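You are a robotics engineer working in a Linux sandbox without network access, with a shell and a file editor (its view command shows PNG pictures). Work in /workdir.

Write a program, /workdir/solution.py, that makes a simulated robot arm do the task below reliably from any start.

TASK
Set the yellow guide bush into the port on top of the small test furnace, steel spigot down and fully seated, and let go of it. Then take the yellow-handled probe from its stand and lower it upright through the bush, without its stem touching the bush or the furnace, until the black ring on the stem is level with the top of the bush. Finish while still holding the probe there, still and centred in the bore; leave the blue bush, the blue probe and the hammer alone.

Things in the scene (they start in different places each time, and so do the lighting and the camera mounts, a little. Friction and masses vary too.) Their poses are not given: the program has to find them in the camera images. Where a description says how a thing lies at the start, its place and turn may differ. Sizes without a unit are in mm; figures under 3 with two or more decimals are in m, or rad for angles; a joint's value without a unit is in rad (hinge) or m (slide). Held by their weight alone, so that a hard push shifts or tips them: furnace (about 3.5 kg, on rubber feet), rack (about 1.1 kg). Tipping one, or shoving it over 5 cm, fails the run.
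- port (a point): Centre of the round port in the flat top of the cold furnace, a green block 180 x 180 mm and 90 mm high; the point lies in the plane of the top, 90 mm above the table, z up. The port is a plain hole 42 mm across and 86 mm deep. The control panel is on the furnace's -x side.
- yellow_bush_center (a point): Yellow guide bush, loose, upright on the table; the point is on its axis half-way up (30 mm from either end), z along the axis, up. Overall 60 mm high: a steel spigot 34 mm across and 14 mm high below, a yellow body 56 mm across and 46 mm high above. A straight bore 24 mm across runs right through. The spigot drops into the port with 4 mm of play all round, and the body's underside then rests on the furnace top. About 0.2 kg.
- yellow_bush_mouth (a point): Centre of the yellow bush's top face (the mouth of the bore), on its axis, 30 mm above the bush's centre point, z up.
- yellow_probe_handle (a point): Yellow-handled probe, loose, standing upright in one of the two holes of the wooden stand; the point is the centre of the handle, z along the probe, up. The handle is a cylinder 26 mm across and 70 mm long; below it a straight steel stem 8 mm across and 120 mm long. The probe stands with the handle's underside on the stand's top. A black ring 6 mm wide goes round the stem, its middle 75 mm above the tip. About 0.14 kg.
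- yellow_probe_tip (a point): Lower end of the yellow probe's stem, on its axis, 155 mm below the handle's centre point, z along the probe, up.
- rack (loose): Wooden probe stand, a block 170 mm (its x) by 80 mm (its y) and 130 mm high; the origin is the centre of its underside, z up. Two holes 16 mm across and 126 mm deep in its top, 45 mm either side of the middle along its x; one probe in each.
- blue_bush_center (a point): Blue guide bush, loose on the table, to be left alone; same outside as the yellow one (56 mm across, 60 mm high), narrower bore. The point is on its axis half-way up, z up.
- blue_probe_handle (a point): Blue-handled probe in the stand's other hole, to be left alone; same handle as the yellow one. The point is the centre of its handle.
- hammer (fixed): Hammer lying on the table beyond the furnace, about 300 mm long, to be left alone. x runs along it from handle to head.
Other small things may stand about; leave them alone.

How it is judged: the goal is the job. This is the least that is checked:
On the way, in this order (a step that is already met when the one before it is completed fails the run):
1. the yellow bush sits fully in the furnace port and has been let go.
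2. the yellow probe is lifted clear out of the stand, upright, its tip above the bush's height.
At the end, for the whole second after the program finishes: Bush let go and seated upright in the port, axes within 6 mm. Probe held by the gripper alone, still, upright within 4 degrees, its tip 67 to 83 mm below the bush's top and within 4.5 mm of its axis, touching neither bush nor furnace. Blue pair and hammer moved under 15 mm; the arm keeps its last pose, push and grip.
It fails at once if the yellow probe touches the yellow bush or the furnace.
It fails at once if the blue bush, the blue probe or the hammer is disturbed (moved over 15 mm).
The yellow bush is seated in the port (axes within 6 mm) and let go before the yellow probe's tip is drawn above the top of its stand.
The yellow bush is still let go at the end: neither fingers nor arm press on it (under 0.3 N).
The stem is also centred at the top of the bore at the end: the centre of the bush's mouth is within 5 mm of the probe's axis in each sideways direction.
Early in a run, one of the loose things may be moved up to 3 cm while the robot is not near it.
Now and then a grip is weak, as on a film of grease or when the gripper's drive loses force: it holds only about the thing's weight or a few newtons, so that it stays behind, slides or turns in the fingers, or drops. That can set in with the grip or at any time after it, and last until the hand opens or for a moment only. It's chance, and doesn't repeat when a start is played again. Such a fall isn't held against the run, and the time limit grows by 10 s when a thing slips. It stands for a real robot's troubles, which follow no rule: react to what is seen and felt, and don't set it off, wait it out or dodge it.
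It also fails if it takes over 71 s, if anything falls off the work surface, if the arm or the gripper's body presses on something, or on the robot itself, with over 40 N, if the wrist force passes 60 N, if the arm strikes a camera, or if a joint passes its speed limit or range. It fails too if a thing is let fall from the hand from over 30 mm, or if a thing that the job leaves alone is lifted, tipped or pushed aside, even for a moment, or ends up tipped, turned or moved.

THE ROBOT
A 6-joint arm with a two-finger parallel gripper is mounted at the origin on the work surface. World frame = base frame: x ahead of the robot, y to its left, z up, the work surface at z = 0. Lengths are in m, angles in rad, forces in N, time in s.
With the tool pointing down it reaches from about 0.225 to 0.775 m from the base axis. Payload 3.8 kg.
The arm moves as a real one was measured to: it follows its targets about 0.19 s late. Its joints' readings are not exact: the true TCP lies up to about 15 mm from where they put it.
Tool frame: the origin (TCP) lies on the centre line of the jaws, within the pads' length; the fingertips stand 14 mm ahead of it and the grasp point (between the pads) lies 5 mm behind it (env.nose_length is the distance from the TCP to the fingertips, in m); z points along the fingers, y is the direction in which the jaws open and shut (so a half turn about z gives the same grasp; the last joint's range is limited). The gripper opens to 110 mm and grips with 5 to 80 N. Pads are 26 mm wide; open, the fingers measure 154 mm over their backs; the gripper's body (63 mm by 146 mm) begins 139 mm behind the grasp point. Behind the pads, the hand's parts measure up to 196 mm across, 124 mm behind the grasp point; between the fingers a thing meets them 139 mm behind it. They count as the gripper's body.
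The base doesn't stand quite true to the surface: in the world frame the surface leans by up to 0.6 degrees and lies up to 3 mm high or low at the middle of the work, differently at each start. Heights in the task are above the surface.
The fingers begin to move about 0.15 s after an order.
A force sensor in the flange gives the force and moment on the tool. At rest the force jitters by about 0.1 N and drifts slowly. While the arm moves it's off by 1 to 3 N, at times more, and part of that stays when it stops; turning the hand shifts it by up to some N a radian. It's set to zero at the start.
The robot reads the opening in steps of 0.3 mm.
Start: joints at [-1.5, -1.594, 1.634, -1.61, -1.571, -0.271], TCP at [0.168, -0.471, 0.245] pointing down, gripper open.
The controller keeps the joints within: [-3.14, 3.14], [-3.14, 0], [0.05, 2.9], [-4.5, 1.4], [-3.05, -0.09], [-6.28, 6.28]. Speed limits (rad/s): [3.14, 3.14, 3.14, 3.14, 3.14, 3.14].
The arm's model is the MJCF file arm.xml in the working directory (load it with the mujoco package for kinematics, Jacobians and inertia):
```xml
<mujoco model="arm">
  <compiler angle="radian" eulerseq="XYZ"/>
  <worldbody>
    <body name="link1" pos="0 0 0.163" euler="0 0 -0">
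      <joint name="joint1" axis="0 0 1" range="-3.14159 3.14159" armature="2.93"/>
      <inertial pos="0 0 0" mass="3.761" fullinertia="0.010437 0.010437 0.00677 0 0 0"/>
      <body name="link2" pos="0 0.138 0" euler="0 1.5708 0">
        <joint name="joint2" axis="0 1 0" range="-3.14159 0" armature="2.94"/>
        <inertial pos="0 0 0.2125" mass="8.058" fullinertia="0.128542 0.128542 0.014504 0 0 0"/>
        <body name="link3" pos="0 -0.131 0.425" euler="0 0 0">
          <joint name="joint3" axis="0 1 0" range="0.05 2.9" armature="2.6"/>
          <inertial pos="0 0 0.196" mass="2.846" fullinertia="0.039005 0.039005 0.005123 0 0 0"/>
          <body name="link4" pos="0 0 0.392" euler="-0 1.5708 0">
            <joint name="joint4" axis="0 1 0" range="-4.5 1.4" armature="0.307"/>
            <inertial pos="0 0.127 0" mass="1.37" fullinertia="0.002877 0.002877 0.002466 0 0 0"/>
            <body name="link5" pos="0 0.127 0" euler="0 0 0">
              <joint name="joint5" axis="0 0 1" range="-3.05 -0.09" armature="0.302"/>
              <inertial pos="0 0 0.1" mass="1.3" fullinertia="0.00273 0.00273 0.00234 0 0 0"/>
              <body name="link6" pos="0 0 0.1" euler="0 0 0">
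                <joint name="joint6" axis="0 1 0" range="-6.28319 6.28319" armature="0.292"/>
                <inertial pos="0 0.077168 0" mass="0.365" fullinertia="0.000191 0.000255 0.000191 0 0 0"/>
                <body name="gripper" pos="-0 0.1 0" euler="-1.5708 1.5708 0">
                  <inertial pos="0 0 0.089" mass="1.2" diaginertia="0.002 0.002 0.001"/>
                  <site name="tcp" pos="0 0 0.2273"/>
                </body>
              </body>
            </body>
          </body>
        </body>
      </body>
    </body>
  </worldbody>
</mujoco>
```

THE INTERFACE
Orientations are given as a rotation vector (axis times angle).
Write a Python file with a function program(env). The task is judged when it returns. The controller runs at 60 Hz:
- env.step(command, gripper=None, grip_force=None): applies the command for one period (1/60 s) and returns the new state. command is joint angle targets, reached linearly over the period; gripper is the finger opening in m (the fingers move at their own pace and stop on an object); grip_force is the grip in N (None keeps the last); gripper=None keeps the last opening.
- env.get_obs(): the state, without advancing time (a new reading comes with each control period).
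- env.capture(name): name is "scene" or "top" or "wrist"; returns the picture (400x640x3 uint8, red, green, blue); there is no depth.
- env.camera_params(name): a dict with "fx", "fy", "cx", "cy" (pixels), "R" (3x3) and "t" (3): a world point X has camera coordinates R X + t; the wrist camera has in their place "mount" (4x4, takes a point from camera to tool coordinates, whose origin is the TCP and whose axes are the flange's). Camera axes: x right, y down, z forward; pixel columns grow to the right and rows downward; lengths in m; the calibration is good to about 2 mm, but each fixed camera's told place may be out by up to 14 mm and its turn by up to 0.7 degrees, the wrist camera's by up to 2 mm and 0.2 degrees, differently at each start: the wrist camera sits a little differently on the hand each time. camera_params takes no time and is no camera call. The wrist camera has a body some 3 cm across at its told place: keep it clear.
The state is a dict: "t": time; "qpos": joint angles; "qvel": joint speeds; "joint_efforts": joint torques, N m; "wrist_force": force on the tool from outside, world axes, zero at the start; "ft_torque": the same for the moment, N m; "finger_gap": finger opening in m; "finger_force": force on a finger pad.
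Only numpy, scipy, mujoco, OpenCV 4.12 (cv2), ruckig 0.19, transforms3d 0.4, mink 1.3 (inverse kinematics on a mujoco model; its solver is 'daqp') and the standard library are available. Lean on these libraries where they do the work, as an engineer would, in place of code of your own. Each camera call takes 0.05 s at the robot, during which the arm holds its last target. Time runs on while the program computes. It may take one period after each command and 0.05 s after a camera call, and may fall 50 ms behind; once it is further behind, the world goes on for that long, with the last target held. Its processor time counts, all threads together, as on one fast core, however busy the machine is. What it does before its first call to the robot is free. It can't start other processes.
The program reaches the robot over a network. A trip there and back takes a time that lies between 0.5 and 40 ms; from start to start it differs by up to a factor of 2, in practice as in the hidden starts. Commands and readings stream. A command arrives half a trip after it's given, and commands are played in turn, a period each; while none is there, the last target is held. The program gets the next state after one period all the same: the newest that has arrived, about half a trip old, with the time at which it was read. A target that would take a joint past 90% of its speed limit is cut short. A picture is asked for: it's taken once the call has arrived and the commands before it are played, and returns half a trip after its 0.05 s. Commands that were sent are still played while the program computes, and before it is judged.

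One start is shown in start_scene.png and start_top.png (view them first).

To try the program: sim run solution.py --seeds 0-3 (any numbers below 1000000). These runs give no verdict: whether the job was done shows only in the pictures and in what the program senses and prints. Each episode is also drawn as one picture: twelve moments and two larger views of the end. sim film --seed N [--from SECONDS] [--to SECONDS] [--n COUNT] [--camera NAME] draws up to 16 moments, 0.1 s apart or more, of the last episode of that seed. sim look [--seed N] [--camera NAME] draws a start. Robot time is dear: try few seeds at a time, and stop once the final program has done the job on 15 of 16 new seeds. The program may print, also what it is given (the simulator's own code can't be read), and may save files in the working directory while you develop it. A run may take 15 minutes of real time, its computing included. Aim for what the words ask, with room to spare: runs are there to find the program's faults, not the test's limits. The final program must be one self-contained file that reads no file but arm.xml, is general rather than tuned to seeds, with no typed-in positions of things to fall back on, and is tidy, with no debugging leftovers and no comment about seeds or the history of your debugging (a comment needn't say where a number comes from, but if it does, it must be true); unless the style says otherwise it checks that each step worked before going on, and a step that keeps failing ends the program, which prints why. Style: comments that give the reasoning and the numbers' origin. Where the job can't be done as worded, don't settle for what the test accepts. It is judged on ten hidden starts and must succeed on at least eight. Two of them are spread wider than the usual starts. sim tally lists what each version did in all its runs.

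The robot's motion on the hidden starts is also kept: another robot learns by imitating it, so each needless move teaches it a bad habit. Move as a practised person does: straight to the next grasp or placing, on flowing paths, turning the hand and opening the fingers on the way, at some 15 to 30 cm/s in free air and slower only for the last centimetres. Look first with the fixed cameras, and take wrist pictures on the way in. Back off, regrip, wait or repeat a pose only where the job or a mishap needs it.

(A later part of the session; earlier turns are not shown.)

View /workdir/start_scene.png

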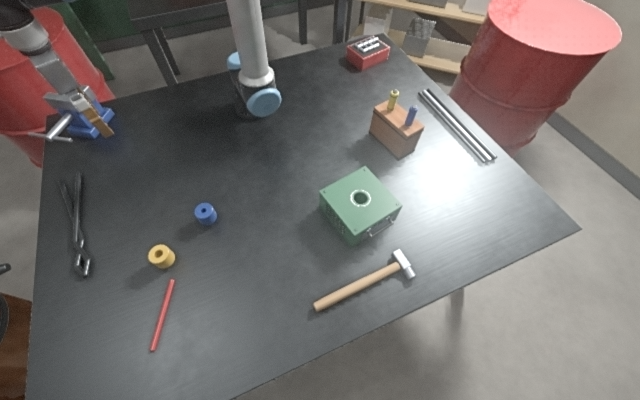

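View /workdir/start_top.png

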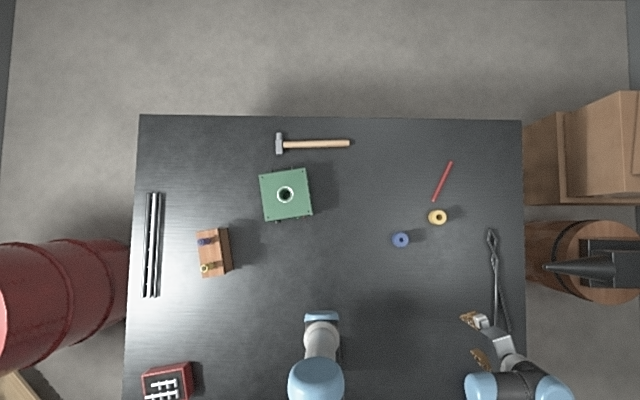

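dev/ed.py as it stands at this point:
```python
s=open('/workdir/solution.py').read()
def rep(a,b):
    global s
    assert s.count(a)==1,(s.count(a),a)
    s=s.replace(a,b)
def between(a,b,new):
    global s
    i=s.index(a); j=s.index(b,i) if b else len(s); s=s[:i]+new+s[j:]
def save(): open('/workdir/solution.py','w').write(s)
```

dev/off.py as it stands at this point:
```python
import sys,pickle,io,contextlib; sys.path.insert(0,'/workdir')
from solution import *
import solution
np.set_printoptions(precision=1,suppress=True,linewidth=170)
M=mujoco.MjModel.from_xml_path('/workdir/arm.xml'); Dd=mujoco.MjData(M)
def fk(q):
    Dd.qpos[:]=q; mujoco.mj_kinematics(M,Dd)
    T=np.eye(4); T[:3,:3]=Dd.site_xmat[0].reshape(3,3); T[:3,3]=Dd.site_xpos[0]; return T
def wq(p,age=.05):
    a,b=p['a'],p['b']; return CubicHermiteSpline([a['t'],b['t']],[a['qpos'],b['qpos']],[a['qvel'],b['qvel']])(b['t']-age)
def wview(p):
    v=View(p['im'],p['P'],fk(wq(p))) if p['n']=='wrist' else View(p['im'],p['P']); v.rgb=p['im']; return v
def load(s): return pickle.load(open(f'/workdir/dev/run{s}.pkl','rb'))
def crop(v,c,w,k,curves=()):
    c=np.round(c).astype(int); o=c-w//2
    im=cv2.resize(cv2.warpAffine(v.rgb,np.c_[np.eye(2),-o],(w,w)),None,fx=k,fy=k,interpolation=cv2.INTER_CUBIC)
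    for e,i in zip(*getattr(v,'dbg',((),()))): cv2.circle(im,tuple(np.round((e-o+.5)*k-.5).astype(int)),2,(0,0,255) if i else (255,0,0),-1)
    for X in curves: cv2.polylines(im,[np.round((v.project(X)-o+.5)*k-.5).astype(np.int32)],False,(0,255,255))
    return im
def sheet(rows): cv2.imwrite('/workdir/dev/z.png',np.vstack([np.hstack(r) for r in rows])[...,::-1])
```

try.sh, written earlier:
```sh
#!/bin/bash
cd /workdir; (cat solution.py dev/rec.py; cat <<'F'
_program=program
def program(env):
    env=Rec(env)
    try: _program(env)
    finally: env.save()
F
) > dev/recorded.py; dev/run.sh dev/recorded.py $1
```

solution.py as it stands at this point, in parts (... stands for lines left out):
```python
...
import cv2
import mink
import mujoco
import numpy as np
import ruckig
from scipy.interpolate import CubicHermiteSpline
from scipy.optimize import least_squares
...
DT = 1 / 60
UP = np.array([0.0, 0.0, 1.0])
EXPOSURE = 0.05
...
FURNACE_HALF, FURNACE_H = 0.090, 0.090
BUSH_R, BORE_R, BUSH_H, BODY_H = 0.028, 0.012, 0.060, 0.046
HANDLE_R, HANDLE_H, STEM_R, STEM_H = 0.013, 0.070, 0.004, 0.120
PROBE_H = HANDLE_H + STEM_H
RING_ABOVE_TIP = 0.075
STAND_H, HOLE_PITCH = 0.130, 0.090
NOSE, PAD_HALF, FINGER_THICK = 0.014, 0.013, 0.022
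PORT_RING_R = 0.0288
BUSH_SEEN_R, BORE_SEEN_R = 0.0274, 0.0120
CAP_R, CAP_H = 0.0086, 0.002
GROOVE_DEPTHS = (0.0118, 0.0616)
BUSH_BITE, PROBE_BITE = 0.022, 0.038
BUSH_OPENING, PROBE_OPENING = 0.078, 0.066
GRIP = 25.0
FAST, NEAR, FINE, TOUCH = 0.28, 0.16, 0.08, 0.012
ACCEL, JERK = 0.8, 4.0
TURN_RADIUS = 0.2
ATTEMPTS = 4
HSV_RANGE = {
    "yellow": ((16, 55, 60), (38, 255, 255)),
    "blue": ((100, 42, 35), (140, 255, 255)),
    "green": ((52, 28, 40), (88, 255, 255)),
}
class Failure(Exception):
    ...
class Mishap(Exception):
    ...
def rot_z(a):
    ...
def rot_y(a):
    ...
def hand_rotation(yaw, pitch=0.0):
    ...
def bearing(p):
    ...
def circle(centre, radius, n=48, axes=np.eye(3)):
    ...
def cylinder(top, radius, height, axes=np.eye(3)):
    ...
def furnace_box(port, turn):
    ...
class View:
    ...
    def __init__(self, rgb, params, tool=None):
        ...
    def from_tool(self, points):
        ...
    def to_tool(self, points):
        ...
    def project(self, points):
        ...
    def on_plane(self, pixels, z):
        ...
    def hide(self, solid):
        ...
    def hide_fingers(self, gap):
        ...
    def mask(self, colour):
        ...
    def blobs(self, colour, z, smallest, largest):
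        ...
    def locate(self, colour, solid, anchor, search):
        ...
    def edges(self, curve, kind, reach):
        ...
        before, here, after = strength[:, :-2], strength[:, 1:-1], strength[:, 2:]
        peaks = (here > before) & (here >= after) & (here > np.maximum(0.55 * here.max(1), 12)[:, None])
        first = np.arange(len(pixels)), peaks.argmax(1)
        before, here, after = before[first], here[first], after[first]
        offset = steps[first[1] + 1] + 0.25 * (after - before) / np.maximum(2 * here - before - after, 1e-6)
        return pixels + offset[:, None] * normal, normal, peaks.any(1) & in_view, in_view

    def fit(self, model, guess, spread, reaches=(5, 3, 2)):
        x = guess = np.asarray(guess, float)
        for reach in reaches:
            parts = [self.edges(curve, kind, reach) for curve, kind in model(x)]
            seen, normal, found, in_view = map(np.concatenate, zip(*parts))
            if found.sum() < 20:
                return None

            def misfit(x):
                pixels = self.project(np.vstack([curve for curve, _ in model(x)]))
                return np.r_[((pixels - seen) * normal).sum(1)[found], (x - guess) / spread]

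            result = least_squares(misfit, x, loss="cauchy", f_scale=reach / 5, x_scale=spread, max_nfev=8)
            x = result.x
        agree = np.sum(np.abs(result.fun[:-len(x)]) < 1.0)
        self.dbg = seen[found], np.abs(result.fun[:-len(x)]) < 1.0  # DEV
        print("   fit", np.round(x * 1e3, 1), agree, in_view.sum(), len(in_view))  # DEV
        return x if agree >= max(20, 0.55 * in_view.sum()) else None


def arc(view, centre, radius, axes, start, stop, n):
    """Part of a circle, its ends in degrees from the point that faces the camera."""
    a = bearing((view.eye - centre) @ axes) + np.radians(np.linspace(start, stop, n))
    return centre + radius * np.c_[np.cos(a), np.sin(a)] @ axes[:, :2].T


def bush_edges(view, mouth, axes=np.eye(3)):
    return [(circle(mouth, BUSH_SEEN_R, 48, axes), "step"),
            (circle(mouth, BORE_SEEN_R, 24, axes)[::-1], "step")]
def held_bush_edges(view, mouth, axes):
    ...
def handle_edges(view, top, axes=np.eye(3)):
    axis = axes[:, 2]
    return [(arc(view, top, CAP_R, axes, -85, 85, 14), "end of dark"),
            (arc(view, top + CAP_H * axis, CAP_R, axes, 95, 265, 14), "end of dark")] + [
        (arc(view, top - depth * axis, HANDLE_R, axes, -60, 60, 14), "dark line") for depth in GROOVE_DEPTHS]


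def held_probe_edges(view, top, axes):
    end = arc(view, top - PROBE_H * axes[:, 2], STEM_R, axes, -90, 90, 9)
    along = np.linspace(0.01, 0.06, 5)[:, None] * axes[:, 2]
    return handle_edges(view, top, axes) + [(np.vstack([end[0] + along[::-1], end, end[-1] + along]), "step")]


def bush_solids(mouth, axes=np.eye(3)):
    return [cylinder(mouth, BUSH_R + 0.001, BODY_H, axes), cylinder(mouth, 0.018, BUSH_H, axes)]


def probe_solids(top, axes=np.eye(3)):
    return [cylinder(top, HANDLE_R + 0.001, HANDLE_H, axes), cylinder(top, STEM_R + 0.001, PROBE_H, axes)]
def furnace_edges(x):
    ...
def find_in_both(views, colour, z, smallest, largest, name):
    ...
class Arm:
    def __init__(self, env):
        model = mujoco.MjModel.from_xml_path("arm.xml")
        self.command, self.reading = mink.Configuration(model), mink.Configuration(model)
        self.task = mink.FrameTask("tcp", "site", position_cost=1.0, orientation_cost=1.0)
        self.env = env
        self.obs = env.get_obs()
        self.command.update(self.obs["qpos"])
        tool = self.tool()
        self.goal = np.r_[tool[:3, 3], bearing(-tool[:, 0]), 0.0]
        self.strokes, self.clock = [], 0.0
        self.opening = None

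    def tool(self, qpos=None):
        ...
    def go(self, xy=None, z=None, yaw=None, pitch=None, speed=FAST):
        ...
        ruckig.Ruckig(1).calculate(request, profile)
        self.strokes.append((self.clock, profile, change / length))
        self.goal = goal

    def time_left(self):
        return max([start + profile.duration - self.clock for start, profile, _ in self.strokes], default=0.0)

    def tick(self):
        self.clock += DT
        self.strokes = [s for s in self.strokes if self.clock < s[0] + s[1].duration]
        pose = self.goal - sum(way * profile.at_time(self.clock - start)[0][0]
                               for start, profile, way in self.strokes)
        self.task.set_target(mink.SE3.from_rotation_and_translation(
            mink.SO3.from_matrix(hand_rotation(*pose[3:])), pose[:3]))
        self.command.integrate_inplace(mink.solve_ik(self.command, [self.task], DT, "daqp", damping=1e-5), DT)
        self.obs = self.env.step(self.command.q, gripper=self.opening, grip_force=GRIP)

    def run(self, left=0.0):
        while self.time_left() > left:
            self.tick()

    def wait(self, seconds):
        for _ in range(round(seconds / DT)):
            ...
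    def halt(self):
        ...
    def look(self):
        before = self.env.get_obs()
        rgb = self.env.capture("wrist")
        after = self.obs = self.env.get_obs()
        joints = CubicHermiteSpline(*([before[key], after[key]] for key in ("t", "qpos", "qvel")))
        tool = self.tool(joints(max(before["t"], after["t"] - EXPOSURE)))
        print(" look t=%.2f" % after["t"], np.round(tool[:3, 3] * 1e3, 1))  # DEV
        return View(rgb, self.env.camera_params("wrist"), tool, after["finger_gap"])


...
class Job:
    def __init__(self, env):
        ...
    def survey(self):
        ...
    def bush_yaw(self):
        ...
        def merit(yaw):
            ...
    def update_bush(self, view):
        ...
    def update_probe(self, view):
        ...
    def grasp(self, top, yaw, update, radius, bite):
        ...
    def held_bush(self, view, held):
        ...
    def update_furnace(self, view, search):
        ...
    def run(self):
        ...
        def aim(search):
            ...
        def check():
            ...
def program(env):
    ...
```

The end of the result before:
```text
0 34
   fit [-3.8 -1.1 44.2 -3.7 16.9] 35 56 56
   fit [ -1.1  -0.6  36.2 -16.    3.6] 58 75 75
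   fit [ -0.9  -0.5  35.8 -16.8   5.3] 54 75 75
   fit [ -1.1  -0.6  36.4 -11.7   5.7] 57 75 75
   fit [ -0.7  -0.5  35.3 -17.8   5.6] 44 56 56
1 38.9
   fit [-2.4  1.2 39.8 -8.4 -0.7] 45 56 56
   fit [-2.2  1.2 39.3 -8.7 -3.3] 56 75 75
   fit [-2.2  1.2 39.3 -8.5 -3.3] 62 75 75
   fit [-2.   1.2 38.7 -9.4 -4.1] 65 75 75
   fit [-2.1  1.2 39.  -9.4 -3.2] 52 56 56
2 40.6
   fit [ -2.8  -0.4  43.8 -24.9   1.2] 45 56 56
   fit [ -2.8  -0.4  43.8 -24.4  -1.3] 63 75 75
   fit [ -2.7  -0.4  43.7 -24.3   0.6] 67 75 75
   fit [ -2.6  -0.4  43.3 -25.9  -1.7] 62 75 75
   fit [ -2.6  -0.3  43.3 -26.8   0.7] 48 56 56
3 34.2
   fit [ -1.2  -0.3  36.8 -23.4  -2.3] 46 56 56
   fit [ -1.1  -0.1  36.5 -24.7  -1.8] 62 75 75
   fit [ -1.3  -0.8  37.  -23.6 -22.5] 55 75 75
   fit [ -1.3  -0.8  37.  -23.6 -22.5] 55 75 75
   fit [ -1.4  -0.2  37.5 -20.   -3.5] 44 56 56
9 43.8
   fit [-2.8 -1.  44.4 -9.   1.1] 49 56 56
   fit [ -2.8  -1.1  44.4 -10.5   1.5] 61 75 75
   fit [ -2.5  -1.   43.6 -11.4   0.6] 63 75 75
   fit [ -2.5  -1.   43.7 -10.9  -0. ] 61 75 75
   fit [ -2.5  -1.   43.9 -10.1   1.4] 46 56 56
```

```bash
cd /workdir/dev; python - <<'E'
from ed import *
between('    def fit(self','def arc(','''    def fit(self, model, guess, spread, reaches=(5, 3, 2)):
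        x = guess = np.asarray(guess, float)
        for reach in reaches:
            parts = [self.edges(curve, kind, reach) for curve, kind in model(x)]
            seen, normal, found, in_view = map(np.concatenate, zip(*parts))
            if found.sum() < 20:
                return guess, 0.0

            def misfit(x):
                pixels = self.project(np.vstack([curve for curve, _ in model(x)]))
                return ((pixels - seen) * normal).sum(1)[found]

            def cost(x):
                off = misfit(x) * 5 / reach
                return np.r_[np.sign(off) * np.sqrt(np.log1p(off ** 2)) * reach / 5, (x - guess) / spread]

            x = least_squares(cost, x, x_scale=spread, max_nfev=8, ftol=1e-3).x
        agree = np.sum(np.abs(misfit(x)) < 1.0)
        self.dbg = seen[found], np.abs(misfit(x)) < 1.0  # DEV
        print("   fit", np.round(x * 1e3, 1), agree, in_view.sum(), len(in_view))  # DEV
        return x, agree / max(in_view.sum(), 0.45 * len(in_view))


''')
between('    def tick(self','    def run(self, left','''    def pose(self):
        return self.goal - sum(way * profile.at_time(self.clock - start)[0][0]
                               for start, profile, way in self.strokes)

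    def tick(self, pace=1.0):
        self.clock += pace * DT
        self.strokes = [s for s in self.strokes if self.clock < s[0] + s[1].duration]
        pose = self.pose()
        self.task.set_target(mink.SE3.from_rotation_and_translation(
            mink.SO3.from_matrix(hand_rotation(*pose[3:])), pose[:3]))
        self.command.integrate_inplace(mink.solve_ik(self.command, [self.task], DT, "daqp", damping=1e-5), DT)
        self.obs = self.env.step(self.command.q, gripper=self.opening, grip_force=GRIP)
        if self.obs["finger_gap"] < self.least_gap:
            self.least_gap = -np.inf
            self.brake()
            raise Mishap("it slipped out of the fingers")

    def brake(self):
        for pace in np.linspace(1, 0, 12):
            self.tick(pace)
        self.goal, self.strokes = self.pose(), []

    def close_on(self, width):
        self.opening = 0.0
        for _ in range(50):
            self.tick()
            if self.obs["finger_force"] > GRIP / 2:
                break
        self.wait(0.05)
        print("grip", self.obs["t"], self.obs["finger_gap"], self.obs["finger_force"])  # DEV
        if not width - 0.007 < self.obs["finger_gap"] < width + 0.003:
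            raise Mishap("the fingers didn't close on it")
        self.least_gap = width - 0.010

    def open(self, opening):
        self.opening, self.least_gap = opening, -np.inf

    def lower_to_touch(self, z):
        self.go(z=min(z + 0.014, self.goal[2]), speed=0.035)
        self.go(z=z - 0.008, speed=TOUCH)
        force = [self.obs["wrist_force"][2]]
        while self.time_left() > 0 and force[-1] < np.median(force[-30:]) + 3.5:
            self.tick()
            force.append(self.obs["wrist_force"][2])
        self.strokes = []
        self.goal[2] = self.tool()[2, 3]
        print("touch", self.obs["t"], (self.goal[2] - z) * 1e3)  # DEV

''')
between('    def halt','    def look','')
rep('        self.opening = None\n','        self.opening, self.least_gap = None, -np.inf\n')
rep(', tool, after["finger_gap"])',', tool)')
between('class Job',None,'''class Hold:
    """How a gripped thing sits in the hand."""

    def __init__(self, view, edges, top, bite_spread):
        self.edges = edges
        guess = [0.0, 0.0, -view.to_tool(top)[2], 0.0]
        self.pose, self.quality = self.fit(view, guess, [0.005, 0.005, bite_spread, 0.03], (5, 3, 2))
        if self.quality < 0.45:
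            raise Mishap("it doesn't sit in the fingers as it should")
        self.first = self.pose

    def frame(self, pose):
        x, y, bite, tilt = pose
        axes = rot_y(np.pi + tilt)
        return np.array([x, y, 0.0]) + bite * axes[:, 2], axes

    def point(self, depth):
        top, axes = self.frame(self.pose)
        return top - depth * axes[:, 2]

    def in_world(self, view, pose):
        top, axes = self.frame(pose)
        return view.from_tool(top), view.tool[:3, :3] @ axes

    def fit(self, view, guess, spread, reaches):
        return view.fit(lambda pose: self.edges(view, *self.in_world(view, pose)), guess, spread, reaches)

    def follow(self, view):
        spread = [0.0002, 0.002, 0.01, 0.05]
        pose, quality = self.fit(view, self.pose, spread, (3, 2))
        if quality < 0.75 * self.quality:
            def support(pose):
                curves = self.edges(view, *self.in_world(view, pose))
                return sum(view.edges(curve, kind, 2)[2].sum() for curve, kind in curves)
            starts = [self.pose + [0, 0, -slide, tilt] for slide in np.arange(-0.009, 0.037, 0.003)
                      for tilt in (-0.08, 0, 0.08)]
            fits = [self.fit(view, start, spread, (4, 2)) for start in sorted(starts, key=support)[-4:]]
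            pose, quality = max(fits + [(pose, quality + 0.05)], key=lambda fit: fit[1])
        if quality < 0.4:
            raise Mishap("it no longer sits in the fingers as it should")
        moved = abs(pose[2] - self.pose[2]) > 0.0012 or abs(pose[3] - self.pose[3]) > 0.025
        self.pose = pose
        return moved

    def pitch(self):
        return -self.pose[3] if abs(self.pose[3]) > 0.04 else 0.0


class Job:
    def __init__(self, env):
        self.env, self.arm = env, Arm(env)

    def fixed_views(self):
        return [View(self.env.capture(name), self.env.camera_params(name)) for name in ("top", "scene")]

    def survey(self):
        views = self.fixed_views()

        def find(colour, top, height, smallest, largest, name):
            *places, turn = find_in_both(views, colour, top - height / 2, smallest, largest, name)
            return np.mean(places, axis=0) + height / 2 * UP, places, turn

        self.port, _, self.furnace_turn = find("green", FURNACE_H, 0.0, 0.14, 0.3, "furnace")
        self.mouth = find("yellow", BUSH_H, BODY_H, 0.045, 0.13, "yellow bush")[0]
        self.blue_bush = find("blue", BUSH_H, BODY_H, 0.03, 0.14, "blue bush")[0]
        self.handle, places, _ = find("yellow", STAND_H + HANDLE_H, HANDLE_H, 0.015, 0.13, "yellow probe")
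        around = circle(np.zeros(3), HOLE_PITCH, 72)
        blueness = sum(
            cv2.remap(view.smooth, view.project(place + around + dz * UP)[None].astype(np.float32), None,
                      cv2.INTER_LINEAR)[0] @ [-1, 0, 1]
            for view, place in zip(views, places) for dz in (-0.02, 0, 0.02))
        self.to_blue_probe = around[blueness.argmax()]
        print("survey", self.port, self.mouth, self.blue_bush, self.handle, self.to_blue_probe)  # DEV

    def look(self, hold=None, solids=None):
        view = self.arm.look()
        if hold:
            self.slid = hold.follow(view)
            for solid in solids(*hold.in_world(view, hold.pose)):
                view.hide(solid)
        view.hide_fingers(self.arm.obs["finger_gap"])
        return view

    def see_bush(self, view, search=0.06, height_spread=0.02):
        guess, score = view.locate("yellow", cylinder(self.mouth, BUSH_R, BODY_H), self.mouth, search)
        mouth, quality = view.fit(lambda x: bush_edges(view, x), guess, [0.02, 0.02, height_spread])
        seen = score > 0.25 and quality > 0.55
        if seen:
            self.mouth[:] = mouth
        return seen

    def see_seated_bush(self, view):
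        self.mouth[2] = self.port[2] + BODY_H
        return self.see_bush(view, 0.02, 0.0002)

    def see_probe(self, view):
        guess, score = view.locate("yellow", cylinder(self.handle, HANDLE_R, HANDLE_H), self.handle, 0.06)
        top, quality = view.fit(lambda x: handle_edges(view, x), guess, [0.02, 0.02, 0.0002])
        seen = score > 0.35 and quality > 0.5
        if seen:
            self.handle[:] = top
        return seen

    def see_furnace(self, view, search):
        guess, _ = view.locate("green", furnace_box(self.port, self.furnace_turn), self.port, search)
        x, quality = view.fit(furnace_edges, np.r_[guess, self.furnace_turn], [0.02, 0.02, 0.005, 0.2], (9, 4, 3))
        if quality > 0.6:
            self.port, self.furnace_turn = x[:3], x[3]
        return quality > 0.6

    def room_for_fingers(self, yaw):
        fingers = np.array([[x, side * (BUSH_OPENING / 2 + y), 0] for x in (-PAD_HALF, 0, PAD_HALF)
                            for y in (0, FINGER_THICK) for side in (-1, 1)])
        points = self.mouth + fingers @ rot_z(yaw).T
        room = np.linalg.norm((points - self.blue_bush)[:, :2], axis=1).min() - BUSH_R
        local = np.abs((points - self.port) @ rot_z(self.furnace_turn))[:, :2]
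        for half in ((0.09, 0.09), (0.12, 0.06), (0.06, 0.12)):
            room = min(room, (local - half).max(1).min())
        return room

    def bush_yaw(self):
        natural = (bearing(self.mouth) + bearing(self.port)) / 2
        return max(natural + np.radians(np.arange(-90, 91, 5)),
                   key=lambda yaw: min(self.room_for_fingers(yaw), 0.035) - 0.01 * abs(yaw - natural))

    def reach_for(self, top, see, yaw, opening, bite):
        arm = self.arm
        arm.open(opening)
        arm.go(top[:2], top[2] + 0.075, yaw())
        for left in (0.55, 0.3, 0.0):
            arm.run(left)
            if see(self.look()):
                break
        else:
            raise Mishap("the wrist camera doesn't show it")
        arm.go(top[:2], yaw=yaw())
        arm.run(0.5)
        arm.go(z=top[2] + NOSE + 0.012, speed=NEAR)
        for _ in range(ATTEMPTS):
            arm.run(0.33)
            seen = see(self.look())
            correction = np.linalg.norm(top[:2] - arm.goal[:2])
            if seen and correction < 0.010:
                break
            arm.go(top[:2], yaw=yaw())
            arm.run(0.1)
        else:
            raise Mishap("the wrist camera lost it")
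        arm.go(top[:2])
        arm.go(z=top[2] - bite, speed=FINE)
        arm.run()

    def bring(self, hold, depth, target, yaw=None):
        yaw = self.arm.goal[3] if yaw is None else yaw
        tcp = target - hand_rotation(yaw, hold.pitch()) @ hold.point(depth)
        self.arm.go(tcp[:2], yaw=yaw, pitch=hold.pitch())
        return tcp[2]

    def seat_bush(self):
        arm = self.arm
        self.reach_for(self.mouth, self.see_bush, self.bush_yaw, BUSH_OPENING, BUSH_BITE)
        arm.close_on(2 * BUSH_R)
        hold = Hold(arm.look(), held_bush_edges, self.mouth, 0.0005)
        arm.go(z=self.port[2] + BUSH_H - BUSH_BITE + 0.045)
        arm.run(0.5)
        self.bring(hold, BODY_H, self.port, bearing(self.port))
        for left in (0.42, 0.2, 0.0):
            arm.run(left)
            if self.see_furnace(self.look(hold, bush_solids), 0.06):
                break
        else:
            raise Failure("the wrist camera doesn't show the furnace")
        seat = self.bring(hold, BODY_H, self.port)
        arm.run(0.4)
        for _ in range(ATTEMPTS):
            arm.go(z=seat + BUSH_H - BODY_H + 0.006, speed=FINE)
            arm.run(0.22)
            self.see_furnace(self.look(hold, bush_solids), 0.0)
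            seat = self.bring(hold, BODY_H, self.port)
            arm.run(0.28)
            arm.lower_to_touch(seat)
            view = self.look(hold, bush_solids)
            if view.from_tool(hold.point(BODY_H))[2] < self.port[2] + 0.007:
                break
            print("The spigot met the port's rim; trying again.")
            seat = self.bring(hold, BODY_H, self.port)
        else:
            raise Failure("the spigot doesn't enter the port")
        self.mouth[:] = view.from_tool(hold.point(0.0))
        self.handle[2] = self.port[2] - FURNACE_H + STAND_H + HANDLE_H
        arm.open(BUSH_OPENING)
        arm.wait(0.15)
        arm.go(z=self.handle[2] + 0.06)
        arm.run(0.5)
        if not self.see_seated_bush(self.look()) or np.linalg.norm((self.mouth - self.port)[:2]) > 0.006:
            raise Mishap("the bush isn't in the port")

    def insert_probe(self):
        arm = self.arm
        yaw = (bearing(self.handle) + bearing(self.port)) / 2
        self.reach_for(self.handle, self.see_probe, lambda: yaw, PROBE_OPENING, PROBE_BITE)
        arm.close_on(2 * HANDLE_R)
        hold = Hold(arm.look(), handle_edges, self.handle, 0.001)
        way = np.linspace(self.handle, self.mouth, 50)
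        blocked = np.linalg.norm((way - self.handle - self.to_blue_probe)[:, :2], axis=1).min() < 0.05
        arm.go(z=arm.goal[2] + STEM_H + 0.045 + blocked * HANDLE_H)
        arm.run(0.5)
        self.bring(hold, PROBE_H, self.mouth)
        hold.edges = held_probe_edges
        arm.run(0.4)
        self.see_seated_bush(self.look(hold, probe_solids))
        arm.go(z=self.bring(hold, PROBE_H, self.mouth) + 0.010, speed=FINE)
        arm.run(0.25)
        if not self.see_seated_bush(self.look(hold, probe_solids)):
            raise Failure("the wrist camera doesn't show the seated bush")
        hold.edges = handle_edges
        middle = PROBE_H - RING_ABOVE_TIP / 2
        level = self.bring(hold, middle, self.mouth) - RING_ABOVE_TIP / 2
        arm.run(0.28)
        arm.go(z=level, speed=FINE)
        arm.run(0.5)
        for _ in range(2 * ATTEMPTS):
            view = self.look(hold, probe_solids)
            self.see_seated_bush(view)
            error = view.from_tool(hold.point(middle)) + RING_ABOVE_TIP / 2 * UP - self.mouth
            print("error", error * 1e3)  # DEV
            if not self.slid and np.linalg.norm(error) < 0.002:
                return
            arm.go(z=self.bring(hold, middle, self.mouth) - RING_ABOVE_TIP / 2, speed=FINE)
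            arm.run()
            arm.wait(0.35)
        raise Failure("the probe doesn't stay still in the bore")

    def run(self):
        self.survey()
        self.seat_bush()
        self.insert_probe()
        print("Done.")


def program(env):
    try:
        Job(env).run()
    except (Failure, Mishap) as failure:
        print("Stopped:", failure)
''')
save()
E
cat > t6.py <<'E'
from off import *
import glob
class E:
    def __init__(s,P): s.P={p['n']:p for p in P[:2]}
    def capture(s,n): return s.P[n]['im']
    def camera_params(s,n): return s.P[n]['P']
    def get_obs(s): return s.P['top']['a']
ims=[]
for s in eval(sys.argv[1]):
    P=load(s)['pics']; j=Job(E(P)); print(s,end=' ')
    try: j.survey()
    except Failure as e: print(e); continue
    v=wview(P[0]); im=v.rgb.copy()
    for X in(j.port,j.mouth,j.blue_bush,j.handle,j.handle+j.to_blue_probe): cv2.drawMarker(im,tuple(v.project(X).round().astype(int)),(255,0,0),0,5)
    ims.append(im[120:300,160:460])
while len(ims)%5: ims.append(0*ims[0])
sheet([ims[i:i+5] for i in range(0,len(ims),5)])
E
python t6.py "range(11)"
```

View /workdir/dev/z.png

```text
Traceback (most recent call last):
  File "/workdir/dev/t6.py", line 10, in <module>
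    P=load(s)['pics']; j=Job(E(P)); print(s,end=' ')
                         ~~~^^^^^^
  File "/workdir/solution.py", line 416, in __init__
    self.env, self.arm = env, Arm(env)
                              ~~~^^^^^
  File "/workdir/solution.py", line 266, in __init__
    model = mujoco.MjModel.from_xml_path("arm.xml")
ValueError: ParseXML: Error opening file 'arm.xml'
```

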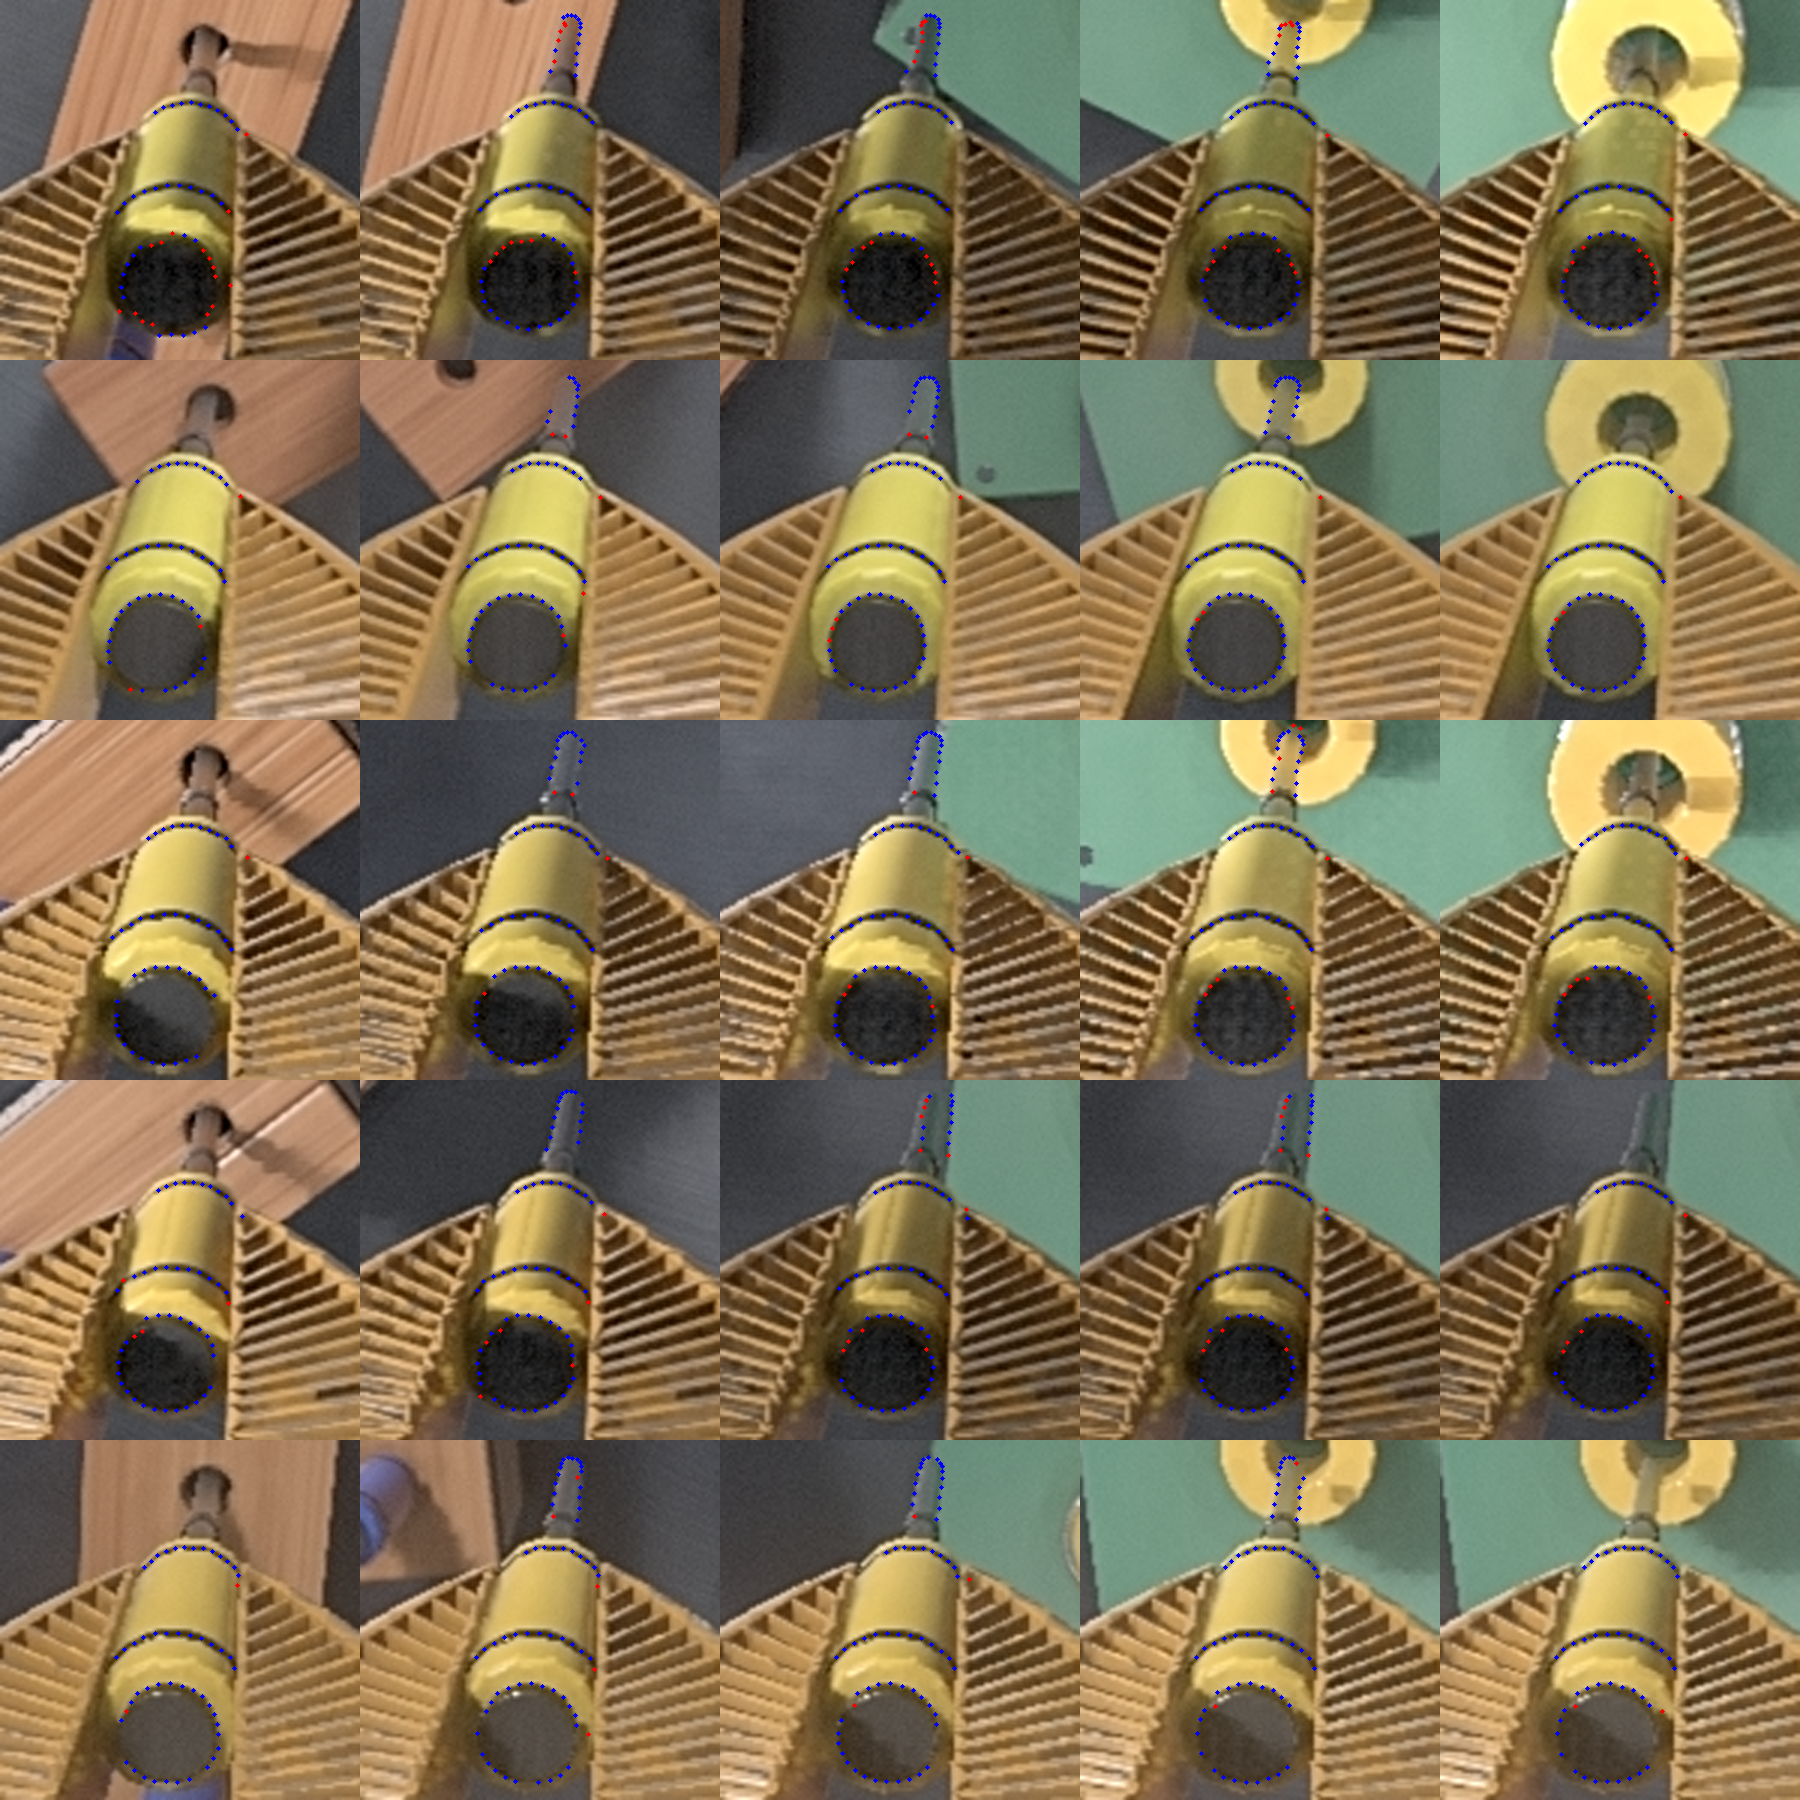

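```bash
cd /workdir/dev; python - <<'E'
from ed import *
rep("        hold.edges = held_probe_edges\n","");rep("        hold.edges = handle_edges\n","")
between("def held_probe_edges","def bush_solids","")
save()
E
cd ..; python dev/t6.py "range(11)" | cut -c1-60; dev/try.sh 10-15
```

View /workdir/dev/z.png

```text
0 survey [0.6 0.1 0.1] [ 0.6 -0.3  0.1] [ 0.4 -0.3  0.1] [0.
1 survey [0.6 0.1 0.1] [ 0.5 -0.2  0.1] [ 0.6 -0.3  0.1] [0.
2 the fixed cameras don't show the blue bush
3 survey [0.6 0.  0.1] [ 0.4 -0.3  0.1] [ 0.6 -0.3  0.1] [0.
4 survey [ 0.6 -0.   0.1] [ 0.4 -0.2  0.1] [ 0.6 -0.3  0.1] 
5 survey [ 0.5 -0.1  0.1] [ 0.5 -0.3  0.1] [ 0.4 -0.3  0.1] 
6 survey [0.5 0.1 0.1] [ 0.6 -0.3  0.1] [ 0.5 -0.2  0.1] [0.
7 survey [0.5 0.1 0.1] [ 0.5 -0.2  0.1] [ 0.4 -0.3  0.1] [0.
8 survey [0.6 0.1 0.1] [ 0.5 -0.4  0.1] [ 0.4 -0.3  0.1] [0.
9 survey [0.5 0.1 0.1] [ 0.4 -0.4  0.1] [ 0.6 -0.3  0.1] [0.
10 survey [ 0.5 -0.1  0.1] [ 0.6 -0.4  0.1] [ 0.4 -0.3  0.1]
seed 10: ran (17.92 s, 0.07 s of it while the program computed)
  peaks (forces smoothed over 0.04 s; joint_speed as a share of its limit): {'wrist_N': 14.94, 'joint_speed': 0.23}
  printed:
    survey [ 0.5158101  -0.05375111  0.09      ] [ 0.55679271 -0.40252303  0.06      ] [ 0.42024836 -0.34029652  0.06      ] [0.55983794 0.35386579 0.2       ] [0.08965752 0.00784402 0.        ]
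     look t=1.64 [ 435.5 -424.9  169.6]
       fit [ 561.  -406.1   66.3] 71 72 72
     look t=2.13 [ 540.7 -409.2  132.9]
       fit [ 561.4 -407.7   65.6] 72 72 72
    grip 3.35 0.054292 24.9970894899252
     look t=3.41 [ 561.5 -407.7   44. ]
       fit [-0.5  1.3 21.7  8.2] 62 88 88
     look t=5.42 [ 527.4 -141.   173.1]
       fit [-0.5  1.1 21.7  8.1] 73 88 88
       fit [ 493.3  -46.2   96.1 1316.8] 71 73 160
     look t=6.15 [495.  -48.4 158.8]
       fit [-0.5  1.2 21.6  5. ] 67 88 88
       fit [ 495.   -44.7   96.1 1318. ] 95 95 160
    touch 7.5833 -0.38464278227344495
     look t=7.65 [494.5 -45.8 120. ]
       fit [-0.5  1.2 21.8  6.8] 66 88 88
     look t=8.44 [494.8 -45.9 160.9]
       fit [495.7 -44.8 142.1] 60 72 72
     look t=9.95 [540.2 227.7 276.7]
       fit [553.6 349.3 206.1] 53 56 56
     look t=10.47 [552.8 334.7 269.6]
       fit [555.6 347.9 206.1] 42 56 56
    grip 11.9083 0.023545 24.998968399706882
     look t=11.97 [555.6 347.9 168.4]
       fit [ -0.1   1.5  37.7 -17.7] 47 56 56
     look t=14.27 [507.   34.  333.1]
       fit [ -0.1   1.3  37.9 -18.7] 43 56 56
       fit [496.5 -47.2 142.1] 61 72 72
     look t=14.73 [495.1 -42.4 324.6]
       fit [ -0.1   1.4  37.9 -18. ] 46 56 56
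       fit [494.9 -45.5 142.1] 54 60 72
     look t=15.64 [493.2 -47.4 262. ]
       fit [ -0.1   1.4  37.9 -18.5] 45 56 56
       fit [494.9 -45.  142.1] 44 48 72
    error [ 0.10477276 -0.48168553 42.76726859]
     look t=16.55 [493.  -46.8 219.2]
       fit [ -0.1   1.4  38.  -17.6] 45 56 56
       fit [495.1 -44.9 142.1] 33 37 72
    error [-0.41134238 -0.05407342  0.11693164]
    Done.
seed 11: ran (17.95 s)
  peaks (forces smoothed over 0.04 s; joint_speed as a share of its limit): {'wrist_N': 16.35, 'joint_speed': 0.22}
  printed:
    survey [0.43022244 0.08530123 0.09      ] [ 0.41296007 -0.35787846  0.06      ] [ 0.56619594 -0.34168868  0.06      ] [0.43030508 0.43779282 0.2       ] [0.0886327  0.01562834 0.        ]
     look t=1.23 [ 309.4 -406.7  181.6]
       fit [ 426.2 -349.7   60.5] 44 72 72
     look t=1.73 [ 406.6 -360.4  132.1]
       fit [ 426.6 -354.9   62.8] 49 72 72
    grip 2.9167 0.053461 24.99232302961404
     look t=2.98 [ 426.6 -355.    41.2]
       fit [ 0.  -0.9 21.4 -7.1] 70 88 88
     look t=5.31 [430.2  -2.3 172.9]
       fit [ 0.1 -0.7 20.8 -9.8] 71 88 88
       fit [ 427.2   99.2   88.5 1218.1] 86 123 160
     look t=6.02 [427.1  98.4 153.1]
       fit [  0.1  -0.6  20.6 -10.8] 67 88 88
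       fit [ 429.9   97.4   88.7 1223. ] 94 104 160
    touch 7.3667 1.0063998109072214
     look t=7.42 [429.5  98.  115. ]
       fit [ 0.2 -0.5 20.6 -6.9] 68 88 88
     look t=8.22 [429.9  97.9 155.7]
       fit [428.9  97.1 134.7] 57 72 72
     look t=9.50 [431.1 312.2 268.5]
       fit [432.5 454.  198.7] 21 56 56
     look t=9.81 [430.9 381.6 271.5]
       fit [434.5 451.  198.7] 25 56 56
     look t=10.18 [430.4 431.6 273.4]
       fit [435.6 451.1 198.7] 37 56 56
     look t=10.65 [433.2 444.7 262.7]
       fit [436.2 450.6 198.7] 39 56 56
    grip 12.1 0.023545 25.000081847038018
     look t=12.17 [436.2 450.6 160.9]
       fit [  0.1  -0.5  38.1 -21. ] 43 56 56
     look t=14.31 [429.2 177.2 325.8]
       fit [  0.   -0.6  38.5 -20.2] 37 56 56
       fit [431.7  91.8 134.7] 50 72 72
     look t=14.78 [428.4  97.7 316.7]
       fit [ -0.   -0.6  38.6 -19. ] 41 56 56
       fit [430.2  95.4 134.7] 53 60 72
     look t=15.74 [428.1  94.8 254. ]
       fit [ -0.1  -0.5  38.7 -19.3] 42 56 56
       fit [430.1  96.4 134.7] 45 50 72
    error [ 0.11941343 -0.93424842 43.03199691]
     look t=16.65 [427.9  95.7 211. ]
       fit [ -0.1  -0.5  38.8 -17.6] 44 56 56
       fit [430.1  96.6 134.7] 33 37 72
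    error [-0.17626728 -0.26646207  0.18899164]
    Done.
seed 12: ran (16.28 s, 0.06 s of it while the program computed)
  peaks (forces smoothed over 0.04 s; joint_speed as a share of its limit): {'wrist_N': 17.24, 'joint_speed': 0.22}
  printed:
    survey [0.50518167 0.00457744 0.09      ] [ 0.37416404 -0.26090676  0.06      ] [ 0.64280373 -0.22081104  0.06      ] [0.57889488 0.22158853 0.2       ] [ 0.08457234 -0.03078181  0.        ]
     look t=1.32 [ 294.2 -343.8  178.1]
       fit [ 371.8 -266.2   66.2] 70 72 72
     look t=1.82 [ 360.9 -277.5  132.7]
       fit [ 373.8 -267.9   65.6] 63 72 72
    grip 3.0333 0.053184 25.005285986493924
     look t=3.10 [ 373.9 -268.    44. ]
       fit [ 0.1  0.4 21.7 -7. ] 65 88 88
     look t=4.92 [467.9 -75.  172.9]
       fit [ 0.1  0.3 21.7 -9.7] 61 88 88
       fit [ 493.1    6.7   96.9 1343. ] 108 119 160
     look t=5.52 [493.9   4.1 159.9]
       fit [  0.1   0.4  21.1 -12.9] 63 88 88
       fit [ 493.9    4.8   97.9 1340.3] 83 97 160
    touch 7.1333 -2.5802704810963806
     look t=7.20 [493.6   4.5 120.2]
       fit [  0.    0.3  21.4 -16.5] 62 88 88
     look t=8.00 [494.    4.4 162.9]
       fit [493.9   4.8 143.9] 60 72 72
     look t=8.92 [535.5 108.4 275.3]
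       fit [570.8 226.2 207.9] 42 56 56
     look t=9.45 [568.2 212.6 270.4]
       fit [572.5 224.  207.9] 36 56 56
    grip 10.8833 0.023545 24.988346790487412
     look t=10.94 [572.5 224.  170.2]
       fit [ -0.3   0.1  38.  -22. ] 50 56 56
     look t=12.65 [520.1  81.  335.1]
       fit [ -0.3   0.   38.1 -21.3] 50 56 56
       fit [495.7   5.  143.9] 50 67 72
     look t=13.11 [494.5  10.4 327.1]
       fit [ -0.3   0.1  38.1 -21. ] 47 56 56
       fit [494.    4.9 143.9] 44 59 72
     look t=14.02 [491.4   4.3 263.6]
       fit [ -0.3   0.   38.1 -21.2] 48 56 56
       fit [494.    4.9 143.9] 40 50 72
    error [ 0.10064807 -0.080447   42.83853498]
     look t=14.93 [491.2   4.4 220.8]
       fit [ -0.4   0.1  38.2 -20.5] 50 56 56
       fit [494.2   4.9 143.9] 28 39 72
    error [-0.4288412  -0.00302338  0.09964039]
    Done.
seed 13: ran (17.67 s)
  peaks (forces smoothed over 0.04 s; joint_speed as a share of its limit): {'wrist_N': 11.69, 'joint_speed': 0.22}
  printed:
    survey [0.60872298 0.02776206 0.09      ] [ 0.43974389 -0.3730364   0.06      ] [ 0.61373159 -0.27825835  0.06      ] [0.40391997 0.26295708 0.2       ] [ 0.08965752 -0.00784402  0.        ]
     look t=1.30 [ 332.1 -412.9  178.7]
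       fit [ 440.5 -376.5   64. ] 72 72 72
     look t=1.80 [ 424.9 -382.1  132.8]
       fit [ 441.3 -379.3   64.8] 68 72 72
    grip 3.0 0.054015 24.991475314400304
     look t=3.07 [ 441.3 -379.4   43.1]
       fit [ 0.8 -1.  21.9  2. ] 68 88 88
     look t=5.38 [576.3 -53.9 172.9]
       fit [ 0.8 -1.  22.1  4.1] 59 88 88
       fit [ 614.6    6.    97.3 1405.9] 124 124 160
     look t=6.07 [614.4   8.8 160.5]
       fit [ 0.8 -1.1 21.7  0.2] 63 88 88
       fit [ 616.     5.7   97.8 1405.6] 97 99 160
    touch 7.6333 -1.9841136377150432
     look t=7.69 [616.6   6.8 120. ]
       fit [ 0.7 -1.  21.7 -6.1] 59 88 88
     look t=8.48 [616.9   6.7 160.7]
       fit [617.    5.5 143.7] 62 72 72
     look t=9.74 [484.5 167.4 277.3]
     look t=10.06 [437.8 223.2 280.5]
       fit [398.1 256.6 207.8] 33 39 56
     look t=10.54 [401.4 257.4 270.9]
       fit [400.  255.5 207.7] 43 56 56
    grip 11.975 0.023545 24.98680492204585
     look t=12.04 [400.  255.5 170. ]
       fit [ -0.2  -1.3  37.7 -13.9] 47 56 56
     look t=14.09 [561.8  68.6 335. ]
       fit [ -0.1  -1.4  37.6 -14.4] 46 56 56
       fit [620.1   4.6 143.7] 59 72 72
     look t=14.56 [612.8  10.3 326.2]
       fit [ -0.1  -1.3  37.5 -14.1] 43 56 56
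       fit [617.9   4.9 143.7] 57 63 72
     look t=15.47 [615.9   5.6 263.9]
       fit [ -0.1  -1.3  37.5 -14.4] 41 56 56
       fit [617.2   5.3 143.8] 44 49 72
    error [ 0.70856622 -0.41908249 42.68347162]
     look t=16.38 [615.1   6.  221.3]
       fit [ -0.1  -1.3  37.5 -13.9] 44 56 56
       fit [617.2   5.6 143.8] 35 38 72
    error [-0.23373396 -0.35367194  0.03274067]
    Done.
seed 14: ran (17.17 s, 0.05 s of it while the program computed)
  peaks (forces smoothed over 0.04 s; joint_speed as a share of its limit): {'wrist_N': 12.18, 'joint_speed': 0.23}
  printed:
    survey [0.63297302 0.03279985 0.09      ] [ 0.53340971 -0.21198764  0.06      ] [ 0.40768979 -0.26559986  0.06      ] [0.51985732 0.36321135 0.2       ] [0.08457234 0.03078181 0.        ]
     look t=1.83 [ 434.4 -283.3  165.1]
       fit [ 537.8 -217.2   65.6] 72 72 72
     look t=2.33 [ 520.7 -227.8  132.2]
       fit [ 538.3 -220.5   66.9] 65 72 72
    grip 3.525 0.053461 24.996023290236344
     look t=3.58 [ 538.3 -220.5   45.2]
       fit [-0.6 -0.4 21.4 -9.2] 72 88 88
     look t=5.28 [601.3 -52.2 172.8]
       fit [ -0.5  -0.4  20.9 -12. ] 72 88 88
       fit [618.7  33.2  96.4 316.7] 102 116 160
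     look t=5.91 [619.2  32.1 159.8]
       fit [-0.5 -0.3 21.  -7.6] 64 88 88
       fit [620.3  33.1  96.2 313.2] 93 100 160
    touch 7.275 0.28521625341586254
     look t=7.34 [619.5  33.4 121.5]
       fit [ -0.5  -0.3  20.4 -20.8] 68 88 88
     look t=8.14 [619.9  33.3 164.1]
       fit [619.4  33.1 142.3] 65 72 72
     look t=9.43 [557.5 241.3 275.7]
       fit [521.6 352.8 206.2] 50 56 56
     look t=9.96 [526.  340.5 269.6]
       fit [523.5 353.7 206.2] 42 56 56
    grip 11.4083 0.023545 25.000093148773885
     look t=11.47 [523.5 353.8 168.5]
       fit [ -0.7  -0.7  37.7 -18.4] 48 56 56
     look t=13.53 [593.8 111.7 333.2]
       fit [ -0.7  -0.5  37.5 -18.7] 43 56 56
       fit [622.4  31.3 142.2] 65 72 72
     look t=14.00 [616.5  37.3 324.6]
       fit [ -0.7  -0.5  37.3 -19.1] 45 56 56
       fit [620.4  32.4 142.2] 52 61 72
     look t=14.92 [617.6  31.9 261.9]
       fit [ -0.6  -0.5  37.3 -19.2] 46 56 56
       fit [620.1  32.9 142.2] 45 49 72
    error [ 0.3042227  -0.54074357 41.95614394]
     look t=15.82 [617.2  32.5 219.9]
       fit [ -0.6  -0.5  37.3 -18.4] 46 56 56
       fit [620.1  32.9 142.2] 38 40 72
    error [-0.18246894 -0.02341271  0.05952849]
    Done.
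seed 15: ran (17.89 s, 0.05 s of it while the program computed)
  peaks (forces smoothed over 0.04 s; joint_speed as a share of its limit): {'wrist_N': 14.15, 'joint_speed': 0.21}
  printed:
    survey [ 0.48455758 -0.08093613  0.09      ] [ 0.39940067 -0.37375173  0.06      ] [ 0.5849953  -0.29385661  0.06      ] [0.47668521 0.25702146 0.2       ] [0.0886327  0.01562834 0.        ]
     look t=1.16 [ 292.3 -419.8  186. ]
       fit [ 390.  -400.3   63.8] 45 72 72
     look t=1.72 [ 384.1 -393.2  131.9]
       fit [ 389.4 -403.9   61.5] 66 72 72
    grip 2.95 0.052907 25.000803486909717
     look t=3.01 [ 389.4 -403.9   39.8]
       fit [ 0.7  1.8 21.3  3.8] 60 88 88
     look t=4.96 [ 460.9 -166.8  172.9]
       fit [ 0.8  1.8 20.6  2.6] 65 88 88
       fit [ 477.2  -69.1   92.6 1238.5] 61 104 160
     look t=5.24 [ 476.8 -111.7  172.9]
       fit [ 0.9  2.  20.3  3.6] 64 88 88
       fit [ 477.6  -73.2   93.5 1236.7] 74 98 160
     look t=5.85 [479.  -76.3 158.1]
       fit [ 0.9  1.9 20.2  2.2] 66 88 88
       fit [ 477.3  -76.5   92.8 1232.7] 93 95 160
    touch 7.3 -0.38456531628863755
     look t=7.36 [477.9 -78.5 118.2]
       fit [ 0.9  1.8 20.1 -8.1] 61 88 88
     look t=8.15 [478.3 -78.6 158.9]
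       fit [476.7 -76.5 138.8] 64 72 72
     look t=9.42 [478.2 131.4 272.3]
       fit [468.9 267.7 202.8] 15 56 56
     look t=9.73 [477.6 202.4 275.5]
       fit [470.7 260.1 202.8] 17 46 56
     look t=10.09 [476.8 250.3 277.6]
       fit [472.1 257.9 202.8] 38 56 56
     look t=10.57 [473.4 257.7 266.8]
       fit [472.7 257.3 202.8] 42 56 56
    grip 12.0 0.023545 24.99957909028126
     look t=12.06 [472.7 257.3 165.1]
       fit [ -0.4   1.9  38.2 -24.3] 43 56 56
     look t=14.14 [473.8   0.5 329.7]
       fit [ -0.4   1.9  38.3 -22.2] 44 56 56
       fit [478.1 -84.3 138.8] 44 72 72
     look t=14.62 [474.4 -79.3 320.2]
       fit [ -0.5   1.9  38.5 -21.9] 44 56 56
       fit [476.6 -78.3 138.8] 56 61 72
     look t=15.63 [474.  -80.7 258.2]
       fit [ -0.5   2.   38.6 -21.6] 43 56 56
       fit [476.5 -76.7 138.8] 46 49 72
    error [ 2.55772740e-03 -1.51321537e+00  4.29936782e+01]
     look t=16.54 [473.9 -79.1 215.2]
       fit [ -0.6   2.   38.8 -21.7] 44 56 56
       fit [476.8 -76.5 138.8] 36 40 72
    error [-0.30704759 -0.14914528  0.21260278]
    Done.
seed 10 drawn, picture: /workdir/pics/film_24_10.png
seed 11 drawn, picture: /workdir/pics/film_24_11.png
seed 12 drawn, picture: /workdir/pics/film_24_12.png
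seed 13 drawn, picture: /workdir/pics/film_24_13.png
seed 14 drawn, picture: /workdir/pics/film_24_14.png
seed 15 drawn, picture: /workdir/pics/film_24_15.png
6 run
```

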